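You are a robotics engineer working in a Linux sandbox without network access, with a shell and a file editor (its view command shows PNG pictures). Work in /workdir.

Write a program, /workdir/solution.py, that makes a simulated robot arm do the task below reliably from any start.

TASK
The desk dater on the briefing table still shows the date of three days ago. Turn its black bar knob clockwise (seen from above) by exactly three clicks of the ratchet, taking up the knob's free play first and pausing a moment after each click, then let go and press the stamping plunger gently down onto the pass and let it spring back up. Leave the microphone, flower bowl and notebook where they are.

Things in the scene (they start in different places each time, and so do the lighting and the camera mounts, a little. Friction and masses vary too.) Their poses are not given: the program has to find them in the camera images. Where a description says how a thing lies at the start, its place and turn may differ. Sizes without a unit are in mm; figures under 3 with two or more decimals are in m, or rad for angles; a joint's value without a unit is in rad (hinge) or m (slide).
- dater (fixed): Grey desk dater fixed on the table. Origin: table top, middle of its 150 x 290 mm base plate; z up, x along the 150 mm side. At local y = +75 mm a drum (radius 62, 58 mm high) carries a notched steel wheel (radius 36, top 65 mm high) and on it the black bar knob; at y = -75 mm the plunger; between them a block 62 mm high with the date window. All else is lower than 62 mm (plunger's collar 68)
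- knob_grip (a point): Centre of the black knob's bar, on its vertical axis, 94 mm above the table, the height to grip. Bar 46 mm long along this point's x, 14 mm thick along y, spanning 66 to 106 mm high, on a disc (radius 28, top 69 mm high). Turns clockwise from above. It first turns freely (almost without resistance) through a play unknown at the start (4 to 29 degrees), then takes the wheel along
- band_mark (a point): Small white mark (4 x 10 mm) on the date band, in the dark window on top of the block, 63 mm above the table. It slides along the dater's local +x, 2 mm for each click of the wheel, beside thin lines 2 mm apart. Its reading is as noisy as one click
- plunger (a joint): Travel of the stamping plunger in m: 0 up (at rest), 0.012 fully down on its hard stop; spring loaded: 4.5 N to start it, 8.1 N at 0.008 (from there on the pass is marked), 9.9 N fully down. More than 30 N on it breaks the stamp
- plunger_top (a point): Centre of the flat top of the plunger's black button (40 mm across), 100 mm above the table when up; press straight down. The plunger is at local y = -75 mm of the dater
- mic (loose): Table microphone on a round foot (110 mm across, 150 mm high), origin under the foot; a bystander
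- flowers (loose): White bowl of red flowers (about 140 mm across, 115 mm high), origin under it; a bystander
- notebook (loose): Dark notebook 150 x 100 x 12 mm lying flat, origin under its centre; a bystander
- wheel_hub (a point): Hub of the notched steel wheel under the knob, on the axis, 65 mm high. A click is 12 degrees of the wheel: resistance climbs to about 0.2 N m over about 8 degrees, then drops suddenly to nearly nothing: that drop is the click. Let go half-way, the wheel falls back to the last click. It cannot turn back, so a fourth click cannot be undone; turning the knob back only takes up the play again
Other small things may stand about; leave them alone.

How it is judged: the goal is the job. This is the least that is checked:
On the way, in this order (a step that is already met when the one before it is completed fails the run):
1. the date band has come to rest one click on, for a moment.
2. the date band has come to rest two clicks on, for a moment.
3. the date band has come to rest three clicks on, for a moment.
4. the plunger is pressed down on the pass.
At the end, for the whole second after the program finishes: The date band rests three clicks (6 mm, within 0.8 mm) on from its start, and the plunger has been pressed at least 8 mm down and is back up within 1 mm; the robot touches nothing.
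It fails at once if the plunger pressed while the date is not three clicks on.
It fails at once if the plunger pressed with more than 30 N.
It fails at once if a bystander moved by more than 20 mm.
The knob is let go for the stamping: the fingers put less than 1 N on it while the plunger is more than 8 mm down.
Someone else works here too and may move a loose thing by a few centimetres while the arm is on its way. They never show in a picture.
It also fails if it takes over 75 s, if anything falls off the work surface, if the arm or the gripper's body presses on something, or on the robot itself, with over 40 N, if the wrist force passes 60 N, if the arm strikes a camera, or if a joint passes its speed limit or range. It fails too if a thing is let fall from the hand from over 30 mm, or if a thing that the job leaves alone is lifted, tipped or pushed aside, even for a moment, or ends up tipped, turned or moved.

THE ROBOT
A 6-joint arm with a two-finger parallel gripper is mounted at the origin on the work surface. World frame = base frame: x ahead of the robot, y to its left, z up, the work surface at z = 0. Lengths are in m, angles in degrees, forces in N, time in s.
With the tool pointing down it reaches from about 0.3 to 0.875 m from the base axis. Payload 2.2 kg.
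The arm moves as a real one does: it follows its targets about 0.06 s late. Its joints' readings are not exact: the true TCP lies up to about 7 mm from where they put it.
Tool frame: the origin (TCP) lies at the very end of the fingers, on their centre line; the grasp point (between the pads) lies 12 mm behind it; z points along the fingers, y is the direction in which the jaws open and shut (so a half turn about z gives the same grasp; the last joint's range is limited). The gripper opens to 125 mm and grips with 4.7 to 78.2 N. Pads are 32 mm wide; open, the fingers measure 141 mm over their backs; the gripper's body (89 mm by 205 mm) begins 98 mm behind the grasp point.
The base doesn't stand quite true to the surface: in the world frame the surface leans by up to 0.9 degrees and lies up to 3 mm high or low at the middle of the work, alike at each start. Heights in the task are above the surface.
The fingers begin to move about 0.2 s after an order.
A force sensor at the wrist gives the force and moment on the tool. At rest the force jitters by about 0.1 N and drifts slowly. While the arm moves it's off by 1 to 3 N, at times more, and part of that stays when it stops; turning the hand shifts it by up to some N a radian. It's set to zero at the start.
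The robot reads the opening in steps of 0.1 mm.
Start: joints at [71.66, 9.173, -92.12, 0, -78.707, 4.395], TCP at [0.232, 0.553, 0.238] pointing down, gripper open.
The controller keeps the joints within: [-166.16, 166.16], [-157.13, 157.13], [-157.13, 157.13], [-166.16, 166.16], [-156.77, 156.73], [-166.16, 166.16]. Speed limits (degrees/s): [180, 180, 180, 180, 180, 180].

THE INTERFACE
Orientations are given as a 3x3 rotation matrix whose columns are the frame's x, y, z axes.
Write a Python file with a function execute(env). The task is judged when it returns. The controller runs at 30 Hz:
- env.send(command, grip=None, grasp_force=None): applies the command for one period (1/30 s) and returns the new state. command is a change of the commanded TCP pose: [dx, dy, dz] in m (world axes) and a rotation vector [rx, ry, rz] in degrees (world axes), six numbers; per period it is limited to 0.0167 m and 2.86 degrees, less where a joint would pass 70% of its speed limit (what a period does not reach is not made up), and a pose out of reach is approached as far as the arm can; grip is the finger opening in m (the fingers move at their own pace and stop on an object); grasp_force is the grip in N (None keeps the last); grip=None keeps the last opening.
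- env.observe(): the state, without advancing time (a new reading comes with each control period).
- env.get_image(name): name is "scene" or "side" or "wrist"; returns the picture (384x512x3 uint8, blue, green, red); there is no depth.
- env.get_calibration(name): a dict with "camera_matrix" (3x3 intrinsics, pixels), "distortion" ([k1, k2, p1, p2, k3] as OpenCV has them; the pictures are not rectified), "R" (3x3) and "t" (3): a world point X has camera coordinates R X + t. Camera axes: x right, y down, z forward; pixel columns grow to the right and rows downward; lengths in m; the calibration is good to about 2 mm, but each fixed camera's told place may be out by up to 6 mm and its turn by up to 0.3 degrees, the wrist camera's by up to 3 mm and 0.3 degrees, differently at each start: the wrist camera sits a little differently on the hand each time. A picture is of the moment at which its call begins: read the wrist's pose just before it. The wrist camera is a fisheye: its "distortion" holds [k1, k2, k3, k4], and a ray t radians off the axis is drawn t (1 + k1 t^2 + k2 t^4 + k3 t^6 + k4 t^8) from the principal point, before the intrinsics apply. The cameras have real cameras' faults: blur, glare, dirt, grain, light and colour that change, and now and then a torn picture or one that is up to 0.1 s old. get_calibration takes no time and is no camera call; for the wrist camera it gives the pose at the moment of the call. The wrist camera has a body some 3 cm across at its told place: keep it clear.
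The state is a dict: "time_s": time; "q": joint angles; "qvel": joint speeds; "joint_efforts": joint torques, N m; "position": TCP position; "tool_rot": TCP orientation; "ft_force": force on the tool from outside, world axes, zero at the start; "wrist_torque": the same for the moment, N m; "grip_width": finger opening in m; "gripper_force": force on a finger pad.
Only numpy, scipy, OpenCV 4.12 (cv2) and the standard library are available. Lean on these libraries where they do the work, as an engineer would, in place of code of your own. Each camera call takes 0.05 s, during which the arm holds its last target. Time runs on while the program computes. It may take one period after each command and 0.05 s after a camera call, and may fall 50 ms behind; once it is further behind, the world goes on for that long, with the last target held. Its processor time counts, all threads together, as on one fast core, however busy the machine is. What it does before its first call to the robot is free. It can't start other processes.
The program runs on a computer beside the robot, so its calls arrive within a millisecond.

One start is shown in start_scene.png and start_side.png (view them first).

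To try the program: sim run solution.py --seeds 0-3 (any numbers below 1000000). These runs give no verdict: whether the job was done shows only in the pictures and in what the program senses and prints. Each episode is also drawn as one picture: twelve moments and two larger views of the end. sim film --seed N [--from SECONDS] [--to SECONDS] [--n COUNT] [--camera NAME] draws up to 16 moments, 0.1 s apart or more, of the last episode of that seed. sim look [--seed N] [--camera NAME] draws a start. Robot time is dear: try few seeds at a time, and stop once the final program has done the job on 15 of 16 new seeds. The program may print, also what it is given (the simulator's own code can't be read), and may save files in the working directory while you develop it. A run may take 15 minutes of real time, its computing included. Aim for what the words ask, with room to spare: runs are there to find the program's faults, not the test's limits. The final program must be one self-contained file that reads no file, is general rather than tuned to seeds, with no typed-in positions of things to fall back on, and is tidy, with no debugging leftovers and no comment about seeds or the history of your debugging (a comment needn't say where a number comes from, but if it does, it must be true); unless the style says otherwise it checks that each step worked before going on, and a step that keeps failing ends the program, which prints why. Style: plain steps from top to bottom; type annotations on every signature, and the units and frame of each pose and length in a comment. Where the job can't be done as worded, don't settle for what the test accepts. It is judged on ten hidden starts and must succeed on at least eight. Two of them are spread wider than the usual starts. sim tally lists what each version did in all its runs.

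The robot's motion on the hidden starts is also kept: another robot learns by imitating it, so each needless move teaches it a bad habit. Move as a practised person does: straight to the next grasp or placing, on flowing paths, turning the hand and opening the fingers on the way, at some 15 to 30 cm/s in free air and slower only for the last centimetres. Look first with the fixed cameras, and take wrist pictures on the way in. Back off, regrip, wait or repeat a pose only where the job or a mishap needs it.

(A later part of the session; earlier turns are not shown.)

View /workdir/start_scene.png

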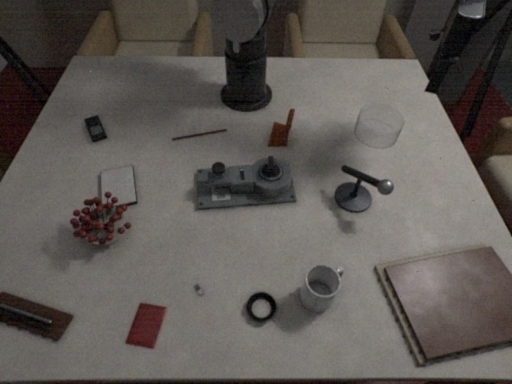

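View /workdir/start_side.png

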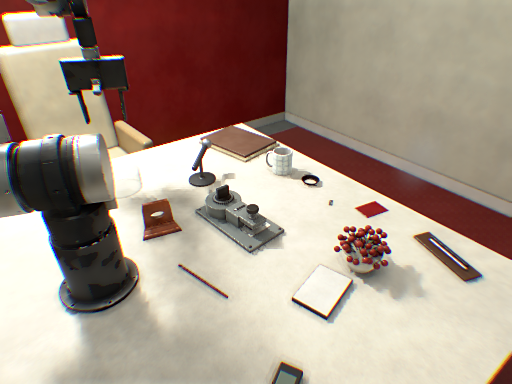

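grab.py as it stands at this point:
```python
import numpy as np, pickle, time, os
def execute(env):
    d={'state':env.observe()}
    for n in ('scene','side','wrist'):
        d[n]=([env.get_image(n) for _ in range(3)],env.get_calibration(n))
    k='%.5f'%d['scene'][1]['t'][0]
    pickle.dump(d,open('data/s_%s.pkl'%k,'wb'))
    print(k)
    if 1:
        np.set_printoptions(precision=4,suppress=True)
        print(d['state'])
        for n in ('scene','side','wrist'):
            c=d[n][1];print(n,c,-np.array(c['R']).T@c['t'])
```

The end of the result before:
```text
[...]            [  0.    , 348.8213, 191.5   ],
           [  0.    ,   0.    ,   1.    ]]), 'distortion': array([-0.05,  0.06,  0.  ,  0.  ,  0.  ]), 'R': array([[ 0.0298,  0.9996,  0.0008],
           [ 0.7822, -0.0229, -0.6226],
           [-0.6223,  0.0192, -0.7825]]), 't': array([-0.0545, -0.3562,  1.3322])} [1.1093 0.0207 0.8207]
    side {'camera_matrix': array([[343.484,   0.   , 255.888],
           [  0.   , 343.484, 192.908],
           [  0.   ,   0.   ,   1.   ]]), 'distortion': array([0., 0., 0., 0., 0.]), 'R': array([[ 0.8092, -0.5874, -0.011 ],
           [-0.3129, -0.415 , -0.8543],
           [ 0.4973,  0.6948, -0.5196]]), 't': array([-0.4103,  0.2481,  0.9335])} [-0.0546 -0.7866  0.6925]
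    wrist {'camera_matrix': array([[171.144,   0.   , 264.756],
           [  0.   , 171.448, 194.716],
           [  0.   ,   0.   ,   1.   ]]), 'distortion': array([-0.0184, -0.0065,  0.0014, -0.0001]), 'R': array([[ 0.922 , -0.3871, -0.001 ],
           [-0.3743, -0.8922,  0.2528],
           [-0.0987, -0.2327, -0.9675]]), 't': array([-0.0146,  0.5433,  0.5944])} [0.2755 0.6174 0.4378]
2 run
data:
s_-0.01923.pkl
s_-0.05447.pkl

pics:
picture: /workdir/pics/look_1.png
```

```bash
cd /workdir; sed -i 's/if 1:/if 0:/' grab.py; sim run grab.py --seeds 2-11 | grep -v peaks | paste - - - ; ls pics data
```

View /workdir/pics/look_1.png

```text
seed 2: ran (1.75 s)	  printed:	    0.00084
seed 3: ran (1.75 s)	  printed:	    -0.00854
seed 4: ran (1.75 s)	  printed:	    -0.04159
seed 5: ran (1.75 s)	  printed:	    -0.00930
seed 6: ran (1.75 s)	  printed:	    -0.04280
seed 7: ran (1.75 s)	  printed:	    -0.01999
seed 8: ran (1.75 s)	  printed:	    -0.00257
seed 9: ran (1.75 s)	  printed:	    -0.02932
seed 10: ran (1.75 s)	  printed:	    -0.03082
seed 11: ran (1.75 s)	  printed:	    -0.00546
10 run		
data:
s_-0.00257.pkl
s_-0.00546.pkl
s_-0.00854.pkl
s_-0.00930.pkl
s_-0.01923.pkl
s_-0.01999.pkl
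s_-0.02932.pkl
s_-0.03082.pkl
s_-0.04159.pkl
s_-0.04280.pkl
s_-0.05447.pkl
s_0.00084.pkl

pics:
look_1.png
```

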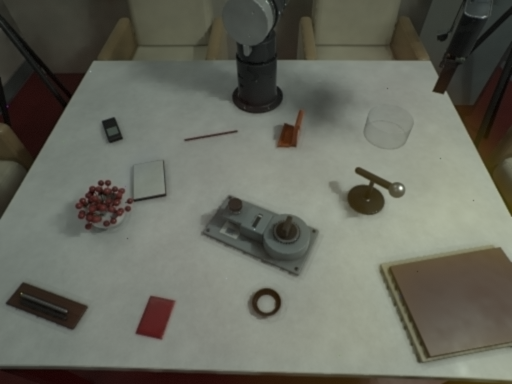

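```bash
cd /workdir; i=0; for k in -0.01923 -0.05447 0.00084 -0.00854 -0.04159 -0.00930 -0.04280 -0.01999 -0.00257 -0.02932 -0.03082 -0.00546; do mv data/s_$k.pkl data/s$i.pkl; i=$((i+1)); done
cat > mont.py <<'E'
import pickle,cv2,numpy as np
D=[pickle.load(open(f'data/s{i}.pkl','rb')) for i in range(12)]
for n in ('scene','side','wrist'):
    ims=[d[n][0][0] for d in D]
    cv2.imwrite(f'pics/m_{n}.png',np.vstack([np.hstack(ims[i:i+4]) for i in (0,4,8)]))
for n,(x,y) in (('scene',(170,140)),('side',(170,140))):
    ims=[cv2.resize(d[n][0][0][y:y+140,x:x+170],None,fx=3,fy=3,interpolation=cv2.INTER_CUBIC) for d in D]
    cv2.imwrite(f'pics/z_{n}.png',np.vstack([np.hstack(ims[i:i+4]) for i in (0,4,8)]))
E
python3 mont.py
```

View /workdir/pics/m_scene.png

View /workdir/pics/z_scene.png

View /workdir/pics/z_side.png

View /workdir/pics/m_wrist.png

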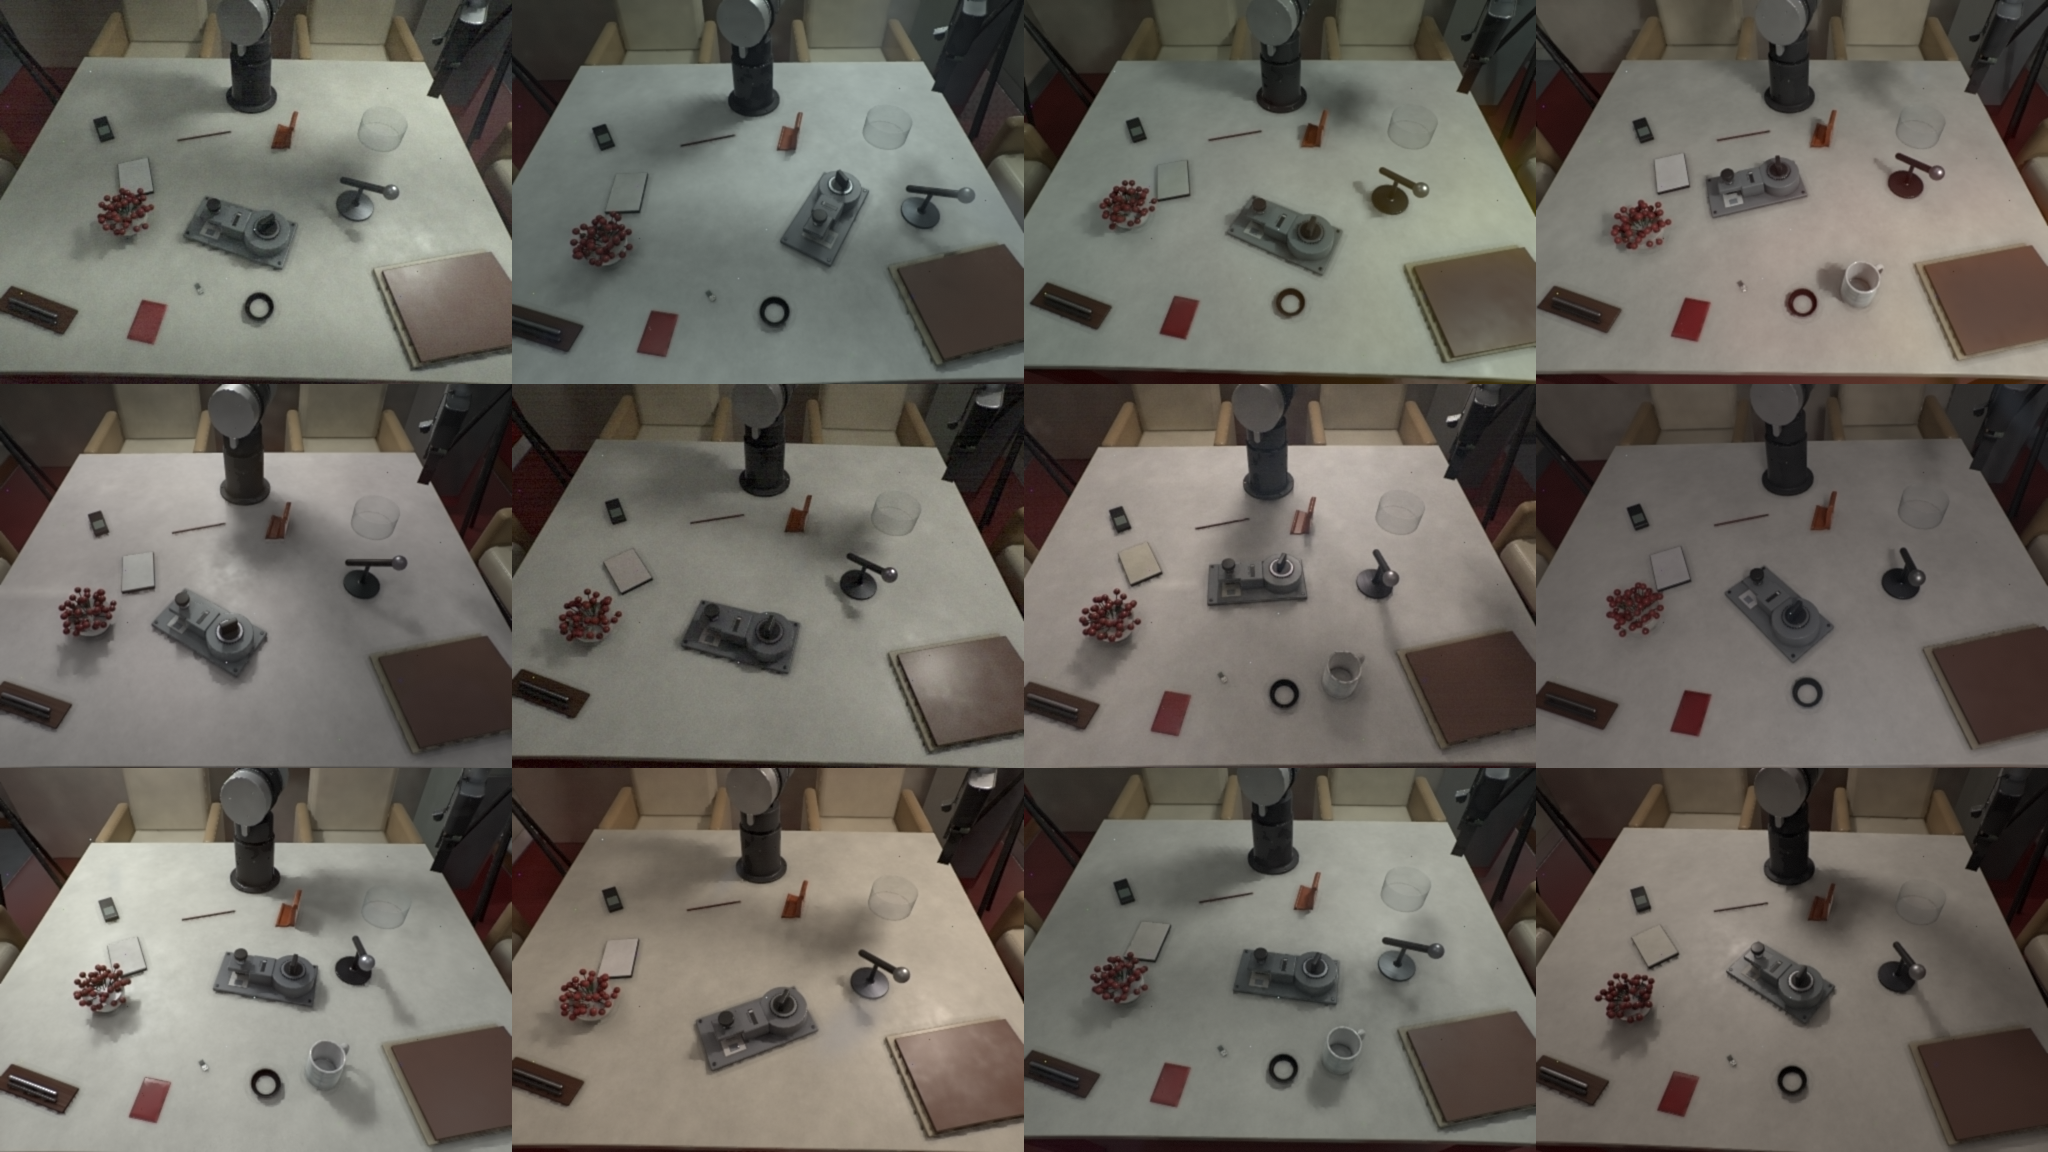

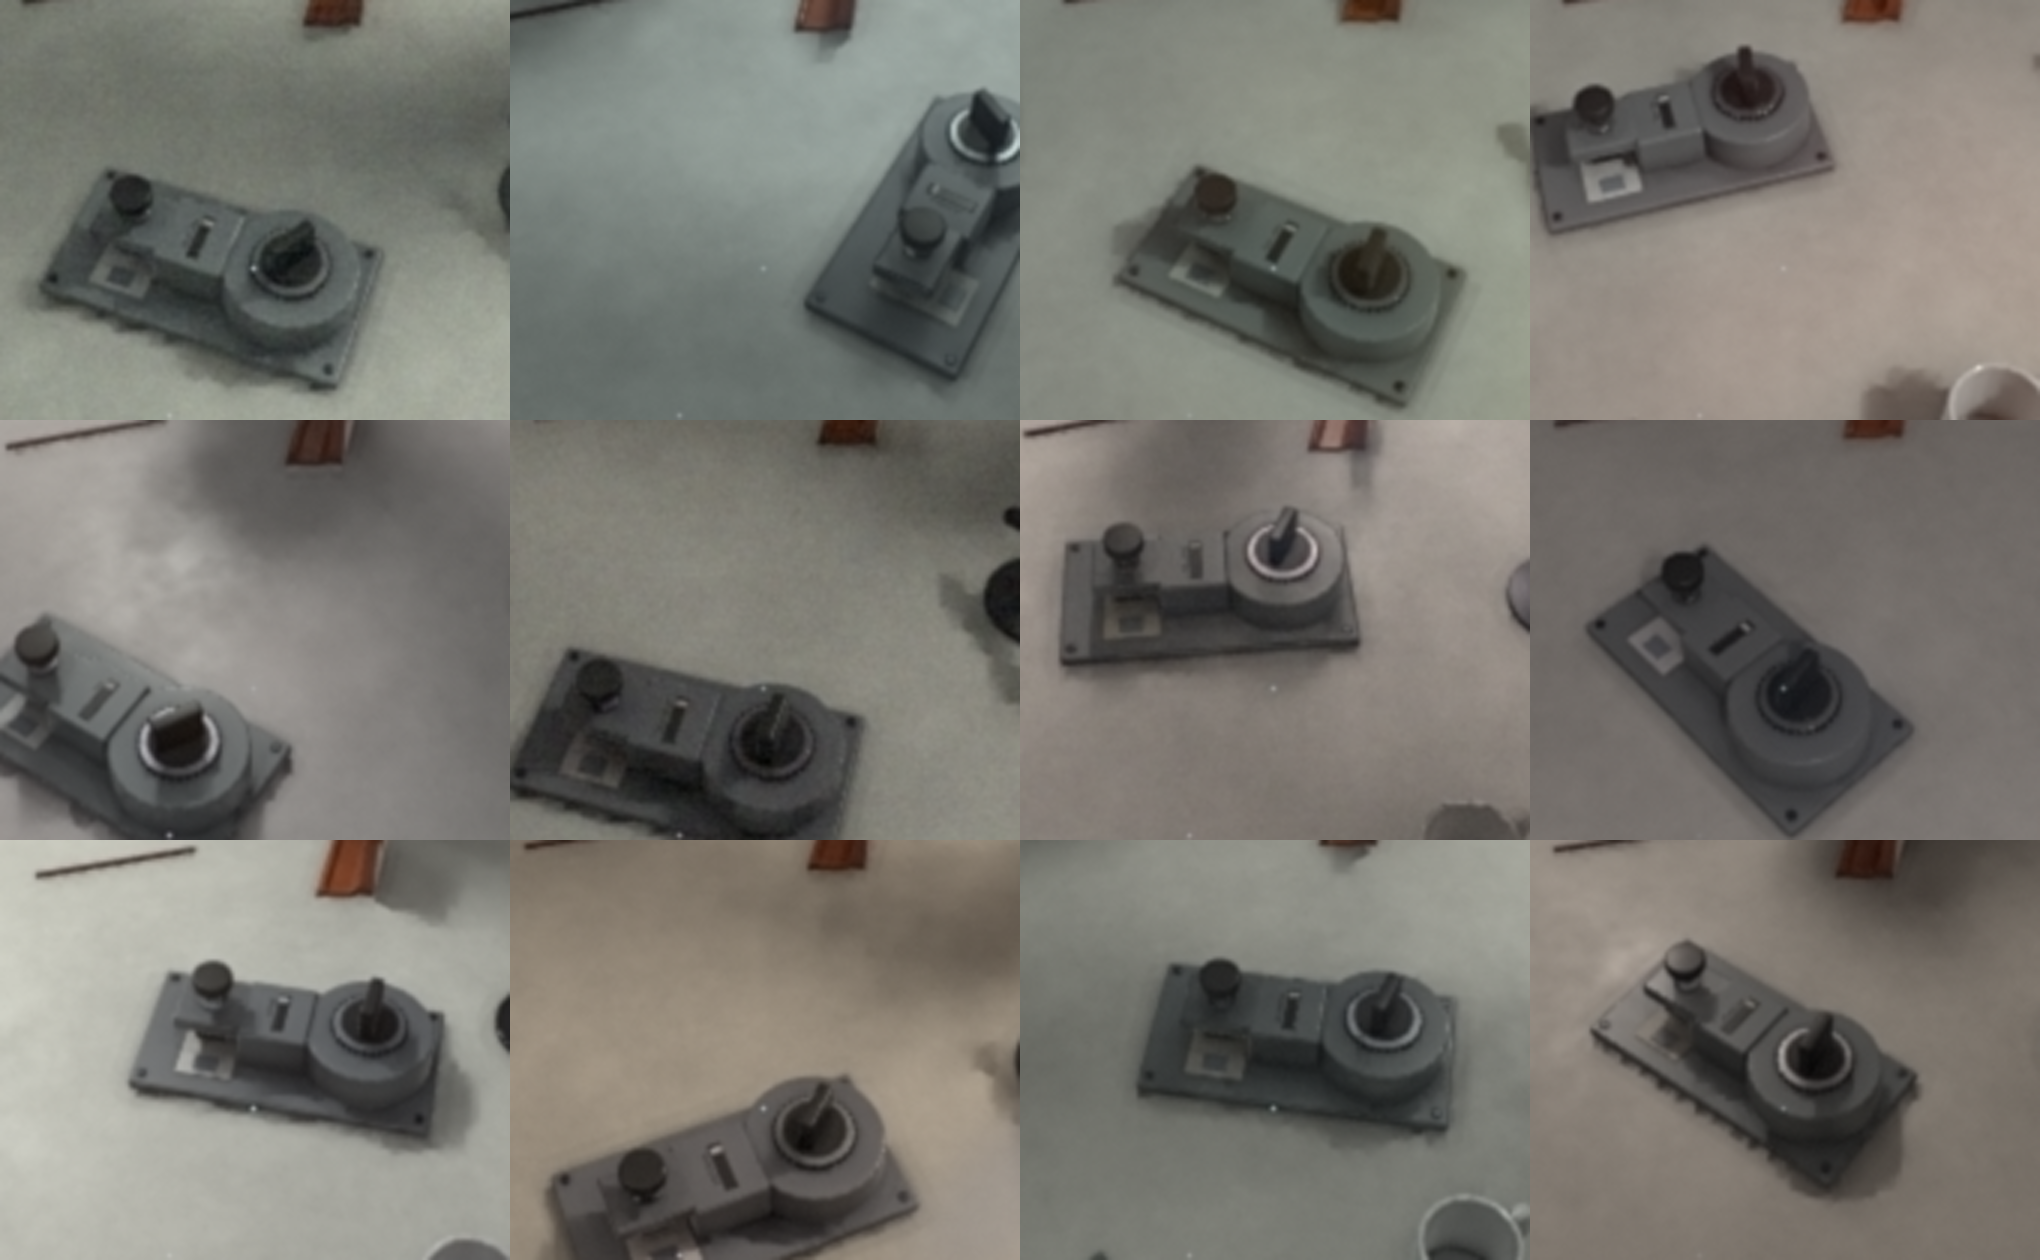

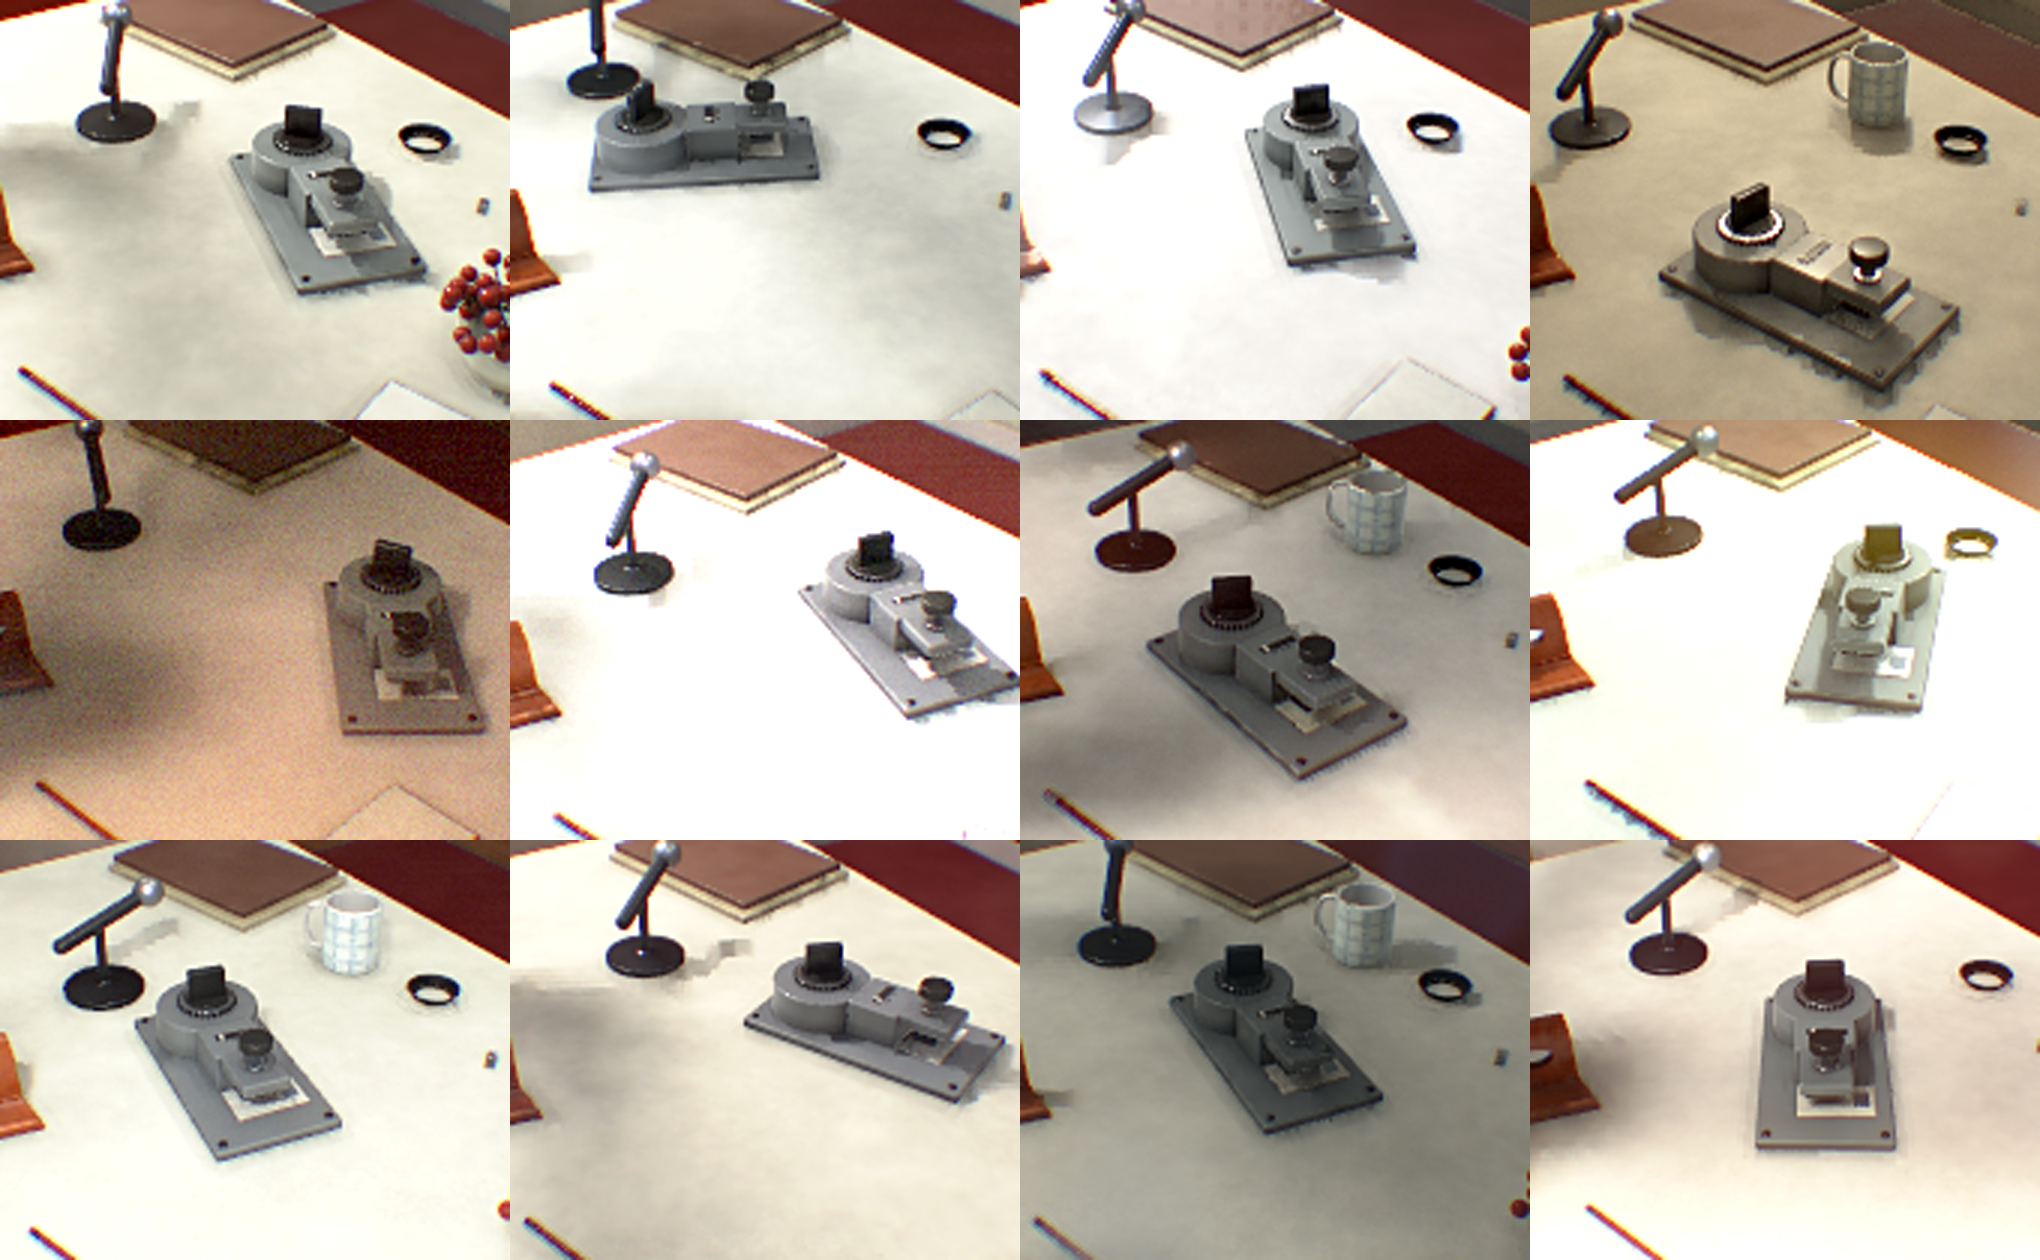

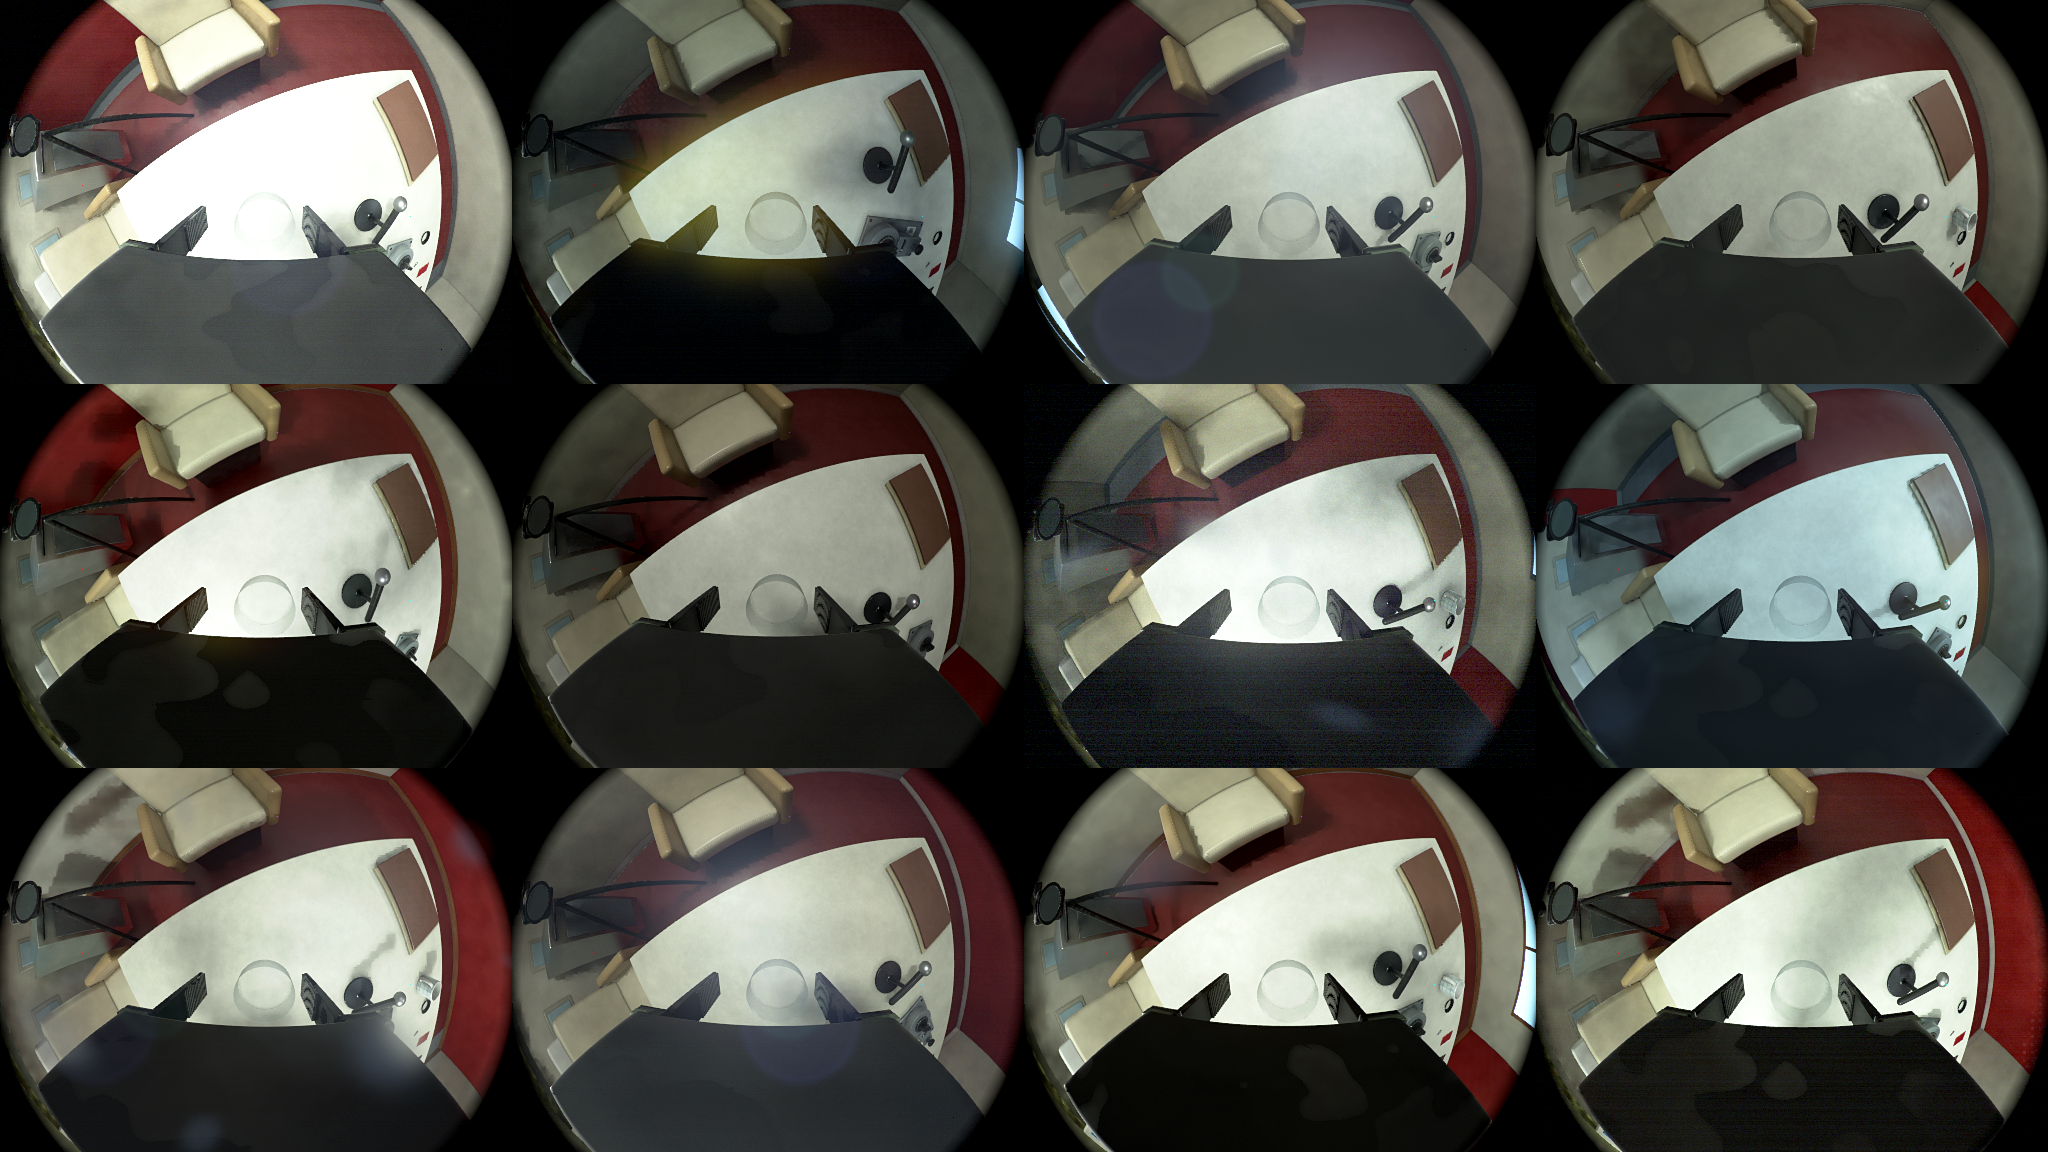

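```bash
cd /workdir; cat > vis.py <<'E'
from __future__ import annotations

from dataclasses import dataclass
from typing import Any

import cv2
import numpy as np
from scipy import ndimage
from scipy.spatial.transform import Rotation

# The dater's parts: lengths in m, dater frame (origin on the table, mid-plate, z up).
KNOB_Y = 0.075
PLUNGER_Y = -0.075
GRIP_Z = 0.094
BAR_TOP_Z = 0.106
BUTTON_TOP_Z = 0.100
BAR_THICKNESS = 0.014


@dataclass(frozen=True)
class Solid:
    """An upright box, or a cylinder of radius half_x if half_y is 0 (m, dater frame)."""
    y: float
    half_x: float
    half_y: float
    bottom: float
    top: float
    dark: bool  # darker than whatever lies behind it


PLATE = Solid(0.0, 0.075, 0.145, 0.0, 0.010, True)
DRUM = Solid(KNOB_Y, 0.062, 0.0, 0.010, 0.058, False)
BLOCK = Solid(-0.010, 0.035, 0.030, 0.010, 0.062, False)
DISC = Solid(KNOB_Y, 0.028, 0.0, 0.065, 0.069, True)
BAR = Solid(KNOB_Y, 0.023, BAR_THICKNESS / 2, 0.069, BAR_TOP_Z, True)
BUTTON = Solid(PLUNGER_Y, 0.020, 0.0, 0.088, BUTTON_TOP_Z, True)
BODY = (PLATE, DRUM, DISC, BUTTON)
UP = np.array([0.0, 0.0, 1.0])


def turn(degrees: float) -> np.ndarray:
    """Rotation matrix about the vertical, anticlockwise seen from above."""
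    return cv2.Rodrigues(UP * np.radians(degrees))[0]


def on_dater(pose: np.ndarray, y: float, z: float) -> np.ndarray:
    """World point (m) of the point (0, y, z) (m, dater frame)."""
    return pose[:3] + turn(pose[3]) @ [0.0, y, z]


class View:
    """One picture, as log brightness, with the calibration that belongs to it."""

    def __init__(self, env: Any, name: str) -> None:
        calibration = env.get_calibration(name)
        self.picture = env.get_image(name)
        self.fisheye = name == "wrist"
        self.matrix, self.distortion, rotation, self.tvec = (
            np.array(calibration[key], float) for key in ("camera_matrix", "distortion", "R", "t"))
        self.rvec = cv2.Rodrigues(rotation)[0]
        self.centre = -rotation.T @ self.tvec  # m, world
        grey = cv2.cvtColor(self.picture, cv2.COLOR_BGR2GRAY).astype(np.float32)
        self.grey = cv2.GaussianBlur(grey, (0, 0), 0.6) + 10.0

    def project(self, points: np.ndarray) -> np.ndarray:
        """Pixels (column, row) of points (m, world)."""
        model = cv2.fisheye if self.fisheye else cv2
        pixels = model.projectPoints(np.ascontiguousarray(points.reshape(-1, 1, 3)), self.rvec, self.tvec,
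                                     self.matrix, self.distortion)[0]
        return pixels.reshape(points.shape[:-1] + (2,))

    def sample(self, pixels: np.ndarray) -> np.ndarray:
        """Brightness at a 2-D array of pixels."""
        return cv2.remap(self.grey, pixels.astype(np.float32), None, cv2.INTER_CUBIC,
                         borderMode=cv2.BORDER_REPLICATE)


def corners(solid: Solid, pose: np.ndarray) -> np.ndarray:
    """Corners of a solid (m, world): its bottom ring, then its top ring."""
    if solid.half_y:
        ring = np.array([[1, 1, 0], [-1, 1, 0], [-1, -1, 0], [1, -1, 0]]) * [solid.half_x, solid.half_y, 0]
    else:
        angles = np.linspace(0, 2 * np.pi, 32, endpoint=False)
        ring = solid.half_x * np.column_stack([np.cos(angles), np.sin(angles), 0 * angles])
    ring = ring @ turn(pose[4] if solid is BAR else pose[3]).T + on_dater(pose, solid.y, 0.0)
    return np.vstack([ring + UP * solid.bottom, ring + UP * solid.top])


def sight_lines(view: View, points: np.ndarray) -> np.ndarray:
    """Slopes of the rays from the camera down to points (m, world); straight edges stay straight."""
    rays = points - view.centre
    return (rays[:, :2] / -rays[:, 2:]).astype(np.float32)


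def silhouette(view: View, solid: Solid, pose: np.ndarray) -> np.ndarray:
    """The corners (m, world) that form a solid's outline in a view, anticlockwise."""
    points = corners(solid, pose)
    return points[cv2.convexHull(sight_lines(view, points), returnPoints=False).ravel()]


def outline(view: View, solids: tuple[Solid, ...], pose: np.ndarray) -> tuple[np.ndarray, ...]:
    """Visible outline points (m, world), their pixels, outward normals and solids' numbers."""
    shapes = {solid: silhouette(view, solid, pose) for solid in (*BODY, BLOCK, BAR)
              if solid.top >= min(other.top for other in solids)}
    points, tangents, owners = [], [], []
    for number, solid in enumerate(solids):
        ring = shapes[solid]
        sides = np.roll(ring, -1, axis=0) - ring
        lengths = np.linalg.norm(sides, axis=1)
        ends = np.cumsum(lengths)
        along = (np.arange(64) + 0.5) / 64 * ends[-1]
        side = np.searchsorted(ends, along)
        tangents.append(sides[side] / lengths[side, None])
        points.append(ring[side] + tangents[-1] * (along - (ends - lengths)[side])[:, None])
        owners.append(np.full(len(along), number))
    points, tangents, owners = map(np.concatenate, (points, tangents, owners))
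    slopes = sight_lines(view, points)
    tops = np.array([solid.top for solid in solids])[owners]
    visible = np.ones(len(points), bool)
    for solid, ring in shapes.items():
        hull = sight_lines(view, ring)
        sides, rays = np.roll(hull, -1, axis=0) - hull, slopes[:, None] - hull
        inside = (sides[:, 0] * rays[..., 1] > sides[:, 1] * rays[..., 0]).all(axis=1)
        visible &= ~(inside & (tops < solid.top))
    points, tangents, owners = points[visible], tangents[visible], owners[visible]
    pixels, ahead = view.project(np.stack([points, points + 1e-4 * tangents]))
    normals = (ahead - pixels)[:, ::-1] * [-1, 1]
    return points, pixels, normals / np.linalg.norm(normals, axis=1, keepdims=True), owners


def edge_steps(view: View, pixels: np.ndarray, normals: np.ndarray, dark: np.ndarray,
               offsets: np.ndarray) -> np.ndarray:
    """Relative brightness step across each outline point, at offsets (pixels) along its normal."""
    line = pixels[:, None] + offsets[:, None] * normals[:, None]
    outer, inner = view.sample(line + normals[:, None]), view.sample(line - normals[:, None])
    steps = 2 * (outer - inner) / (outer + inner).mean(axis=1, keepdims=True)
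    return np.where(dark[:, None], steps, np.abs(steps))


def match(views: list[View], solids: tuple[Solid, ...], pose: np.ndarray) -> float:
    """How well the solids' outlines lie on edges: about 0 for chance, 1 at best."""
    scores = []
    for view in views:
        _, pixels, normals, owners = outline(view, solids, pose)
        dark = np.array([solid.dark for solid in solids])[owners]
        scores.append(np.tanh(edge_steps(view, pixels, normals, dark, np.zeros(1)) / 0.25).mean())
    return float(np.mean(scores))


def fit(view: View, solids: tuple[Solid, ...], guess: np.ndarray, reaches: tuple[float, ...], z_spread: float=0.001) -> np.ndarray:
    """Pull a pose onto the edges of one view, searching `reaches` pixels in successive rounds."""
    spread = np.array([0.02, 0.02, z_spread, 5.0])  # of the guess: m, m, m, degrees
    pose = guess.copy()
    for reach in reaches:
        points, pixels, normals, owners = outline(view, solids, pose)
        dark = np.array([solid.dark for solid in solids])[owners]
        offsets = np.linspace(-reach, reach, 25)
        steps = edge_steps(view, pixels, normals, dark, offsets) * np.exp(-0.3 * (offsets / reach) ** 2)
        misses, strength = offsets[steps.argmax(axis=1)], np.tanh(steps.max(axis=1).clip(0) / 0.2)
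        motions = [*np.eye(3), np.radians(np.cross(UP, points - pose[:3]))]
        moved = view.project(np.stack([points + 0.01 * size * motion for size, motion in zip(spread, motions)]))
        jacobian = ((moved - pixels) * normals).sum(axis=2).T / 0.01
        change = np.zeros(4)
        for _ in range(5):
            weighted = jacobian.T * strength / (1 + ((misses - jacobian @ change) / (0.3 * reach)) ** 2)
            change = np.linalg.solve(weighted @ jacobian + np.eye(4), weighted @ misses + (guess - pose)[:4] / spread)
        pose[:4] += change * spread
    return pose


def plate_candidates(views: list[View]) -> list[np.ndarray]:
    """Rough poses at which a dark plate-sized rectangle lies on the table within the arm's reach."""
    cell = 0.006  # m
    xs, ys = np.arange(0.05, 1.0, cell), np.arange(-0.7, 0.7, cell)  # m, world
    knots = np.stack(np.meshgrid(np.linspace(xs[0], xs[-1], 40), np.linspace(ys[0], ys[-1], 40), [PLATE.top / 2]), -1)[:, :, 0]
    slope = np.zeros((2, len(ys), len(xs)), np.float32)
    for view in views:
        pixels = view.project(knots)
        pixels = np.stack([ndimage.zoom(pixels[..., i], (len(ys) / 40, len(xs) / 40), order=1) for i in (0, 1)], -1)
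        gradient = np.array(np.gradient(cv2.GaussianBlur(np.log(view.sample(pixels).clip(1)), (0, 0), 1.0)))
        slope += gradient / (np.hypot(*gradient) + 0.04)
    hollow = cv2.GaussianBlur(np.gradient(slope[0], axis=0) + np.gradient(slope[1], axis=1), (0, 0), 0.7)
    dx, dy = np.meshgrid(*[np.arange(-28, 29) * cell] * 2)
    yaws = np.arange(-90, 90, 5)
    scores = []
    for yaw in yaws:
        local = np.abs(np.stack([dx, dy], -1) @ turn(yaw)[:2, :2])
        plate = np.clip(([PLATE.half_x, PLATE.half_y] - local) / cell + 0.5, 0, 1).prod(axis=2)
        scores.append(cv2.filter2D(hollow, -1, plate.astype(np.float32), borderType=cv2.BORDER_CONSTANT))
    scores = np.array(scores)
    best = scores.max(axis=0)
    radius = np.hypot(*np.meshgrid(xs, ys))
    rows, columns = np.nonzero((best == ndimage.maximum_filter(best, 7)) & (radius > 0.25) & (radius < 0.9))
    order = np.argsort(-best[rows, columns])[:3]
    return [np.array([xs[c], ys[r], 0.0, yaws[scores[:, r, c].argmax()], 0.0]) for r, c in zip(rows[order], columns[order])]
E
cat > t1.py <<'E'
import pickle,time,sys
from vis import *
np.set_printoptions(precision=4,suppress=True,linewidth=200)
cv2.setNumThreads(1)
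class E:
    def __init__(s,d,i=0): s.d=d; s.i=i
    def get_calibration(s,n): return s.d[n][1]
    def get_image(s,n): return s.d[n][0][s.i]
def draw(v,pose,S=4,h=64,c=None,dots=True):
    c=(v.project((pose[:3]+[0,0,.04] if c is None else c)[None])[0]).round()
    im=cv2.getRectSubPix(v.picture,(2*h+1,2*h+1),tuple(c))
    im=cv2.resize(im,None,fx=S,fy=S,interpolation=cv2.INTER_CUBIC)
    im=(255*(im/im.max())**.7).astype(np.uint8)
    if dots:
      _,p,n,o=outline(v,BODY+(BAR,BLOCK),pose)
      for a,b in zip(p,o):
        cv2.circle(im,tuple(((a-c+h+.5)*S-.5).round().astype(int).tolist()),1,[(0,255,0),(255,0,0),(0,255,255),(0,255,0),(0,0,255),(255,255,0)][b],-1)
    return im
if __name__=='__main__':
  out=[]
  for i in range(12):
    e=E(pickle.load(open(f'data/s{i}.pkl','rb')))
    t=time.time()
    V=[View(e,'scene'),View(e,'side')]
    C=plate_candidates(V); t1=time.time()
    R=[]
    for c in C:
        for f in (0,180):
            P=[fit(v,BODY,c+[0,0,0,f,c[3]],(5,3,2)) for v in V]
            R.append((np.mean([match([v],BODY,p) for v,p in zip(V,P)]),P))
    s,P=max(R,key=lambda r:r[0]); t2=time.time()
    A=np.arange(-90,90,3)
    sc=np.array([[match([v],(BAR,),np.r_[p[:4],a]) for a in A] for v,p in zip(V,P)])
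    a=A[sc.sum(0).argmax()]
    for p in P:p[4]=a
    print(i,np.round([r[0] for r in R],2),P[0],P[1]-P[0],A[sc.argmax(1)],sc.max(1),'%.2f %.2f %.2f'%(t1-t,t2-t1,time.time()-t2))
    out.append(np.hstack([draw(v,p) for v,p in zip(V,P)]))
  for k in (0,1): cv2.imwrite(f'pics/fit{k}.png',np.vstack([np.hstack(out[i:i+2]) for i in range(6*k,6*k+6,2)]))
E
python3 t1.py
```

View /workdir/pics/fit0.png

```text
0 [0.8  0.4  0.23 0.18 0.17 0.21] [  0.5963  -0.0109   0.0003 -18.9463 -54.    ] [ 0.0054 -0.0015 -0.0006 -0.0568  0.    ] [-54 -54] [0.8436 0.987 ] 0.07 0.07 0.02
1 [0.62 0.39 0.19 0.21 0.18 0.21] [ 0.5389  0.1911 -0.0001 45.5033 24.    ] [ 0.0071  0.0071 -0.0005 12.2381  0.    ] [ 21 -90] [0.8294 0.5167] 0.06 0.07 0.02
2 [0.77 0.43 0.19 0.24 0.22 0.19] [  0.6184   0.0302  -0.     -24.4997 -48.    ] [ 0.0096  0.0056 -0.     -0.6923  0.    ] [-57 -12] [0.4021 0.9894] 0.06 0.07 0.02
3 [0.79 0.37 0.19 0.17 0.15 0.26] [ 0.4609 -0.0969 -0.0003 17.3168  3.    ] [-0.0004 -0.0004 -0.0001 -1.6031  0.    ] [3 9] [0.4837 0.9012] 0.06 0.07 0.02
4 [0.76 0.44 0.25 0.33 0.16 0.27] [  0.626   -0.0859   0.0001 -31.9131 -57.    ] [ 0.006   0.0016 -0.0003 -0.5431  0.    ] [-57 -63] [0.7048 0.8981] 0.06 0.07 0.02
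5 [0.77 0.41 0.18 0.16 0.2  0.2 ] [  0.6699  -0.0444   0.0002 -13.6872 -39.    ] [ 0.0076  0.0092 -0.0006 -0.5154  0.    ] [-87   0] [0.4207 0.9626] 0.06 0.07 0.02
6 [0.81 0.45 0.21 0.38 0.21 0.18] [  0.4787  -0.0311   0.       5.0433 -21.    ] [ 0.0051  0.0075 -0.0004 -0.8516  0.    ] [-21 -18] [0.8379 0.9779] 0.06 0.07 0.02
7 [0.68 0.37 0.2  0.19 0.15 0.21] [  0.5834  -0.0276  -0.0004 -48.1315 -51.    ] [0.0022 0.0029 0.     0.7593 0.    ] [-51 -21] [0.5275 0.8378] 0.06 0.07 0.02
8 [0.83 0.42 0.16 0.21 0.23 0.27] [  0.509    0.0452  -0.0005 -10.929   -9.    ] [-0.008  -0.0063  0.0001 -0.115   0.    ] [ -9 -12] [0.5723 0.8618] 0.06 0.06 0.02
9 [0.81 0.4  0.16 0.31 0.21 0.18] [  0.6822   0.0106  -0.      23.0609 -36.    ] [-0.0003  0.0034 -0.0005  0.3157  0.    ] [-42 -30] [0.6316 0.8892] 0.06 0.07 0.02
10 [0.81 0.43 0.2  0.17 0.2  0.17] [  0.5509   0.0599  -0.0003  -8.1692 -24.    ] [-0.0001  0.0061 -0.0001 -0.0218  0.    ] [-24 -21] [0.7417 0.9292] 0.06 0.06 0.02
11 [0.8  0.44 0.25 0.31 0.15 0.25] [  0.5212  -0.0079  -0.0001 -34.3574 -24.    ] [0.0103 0.0108 0.0003 0.0859 0.    ] [-24 -30] [0.7628 0.8832] 0.06 0.07 0.02
```

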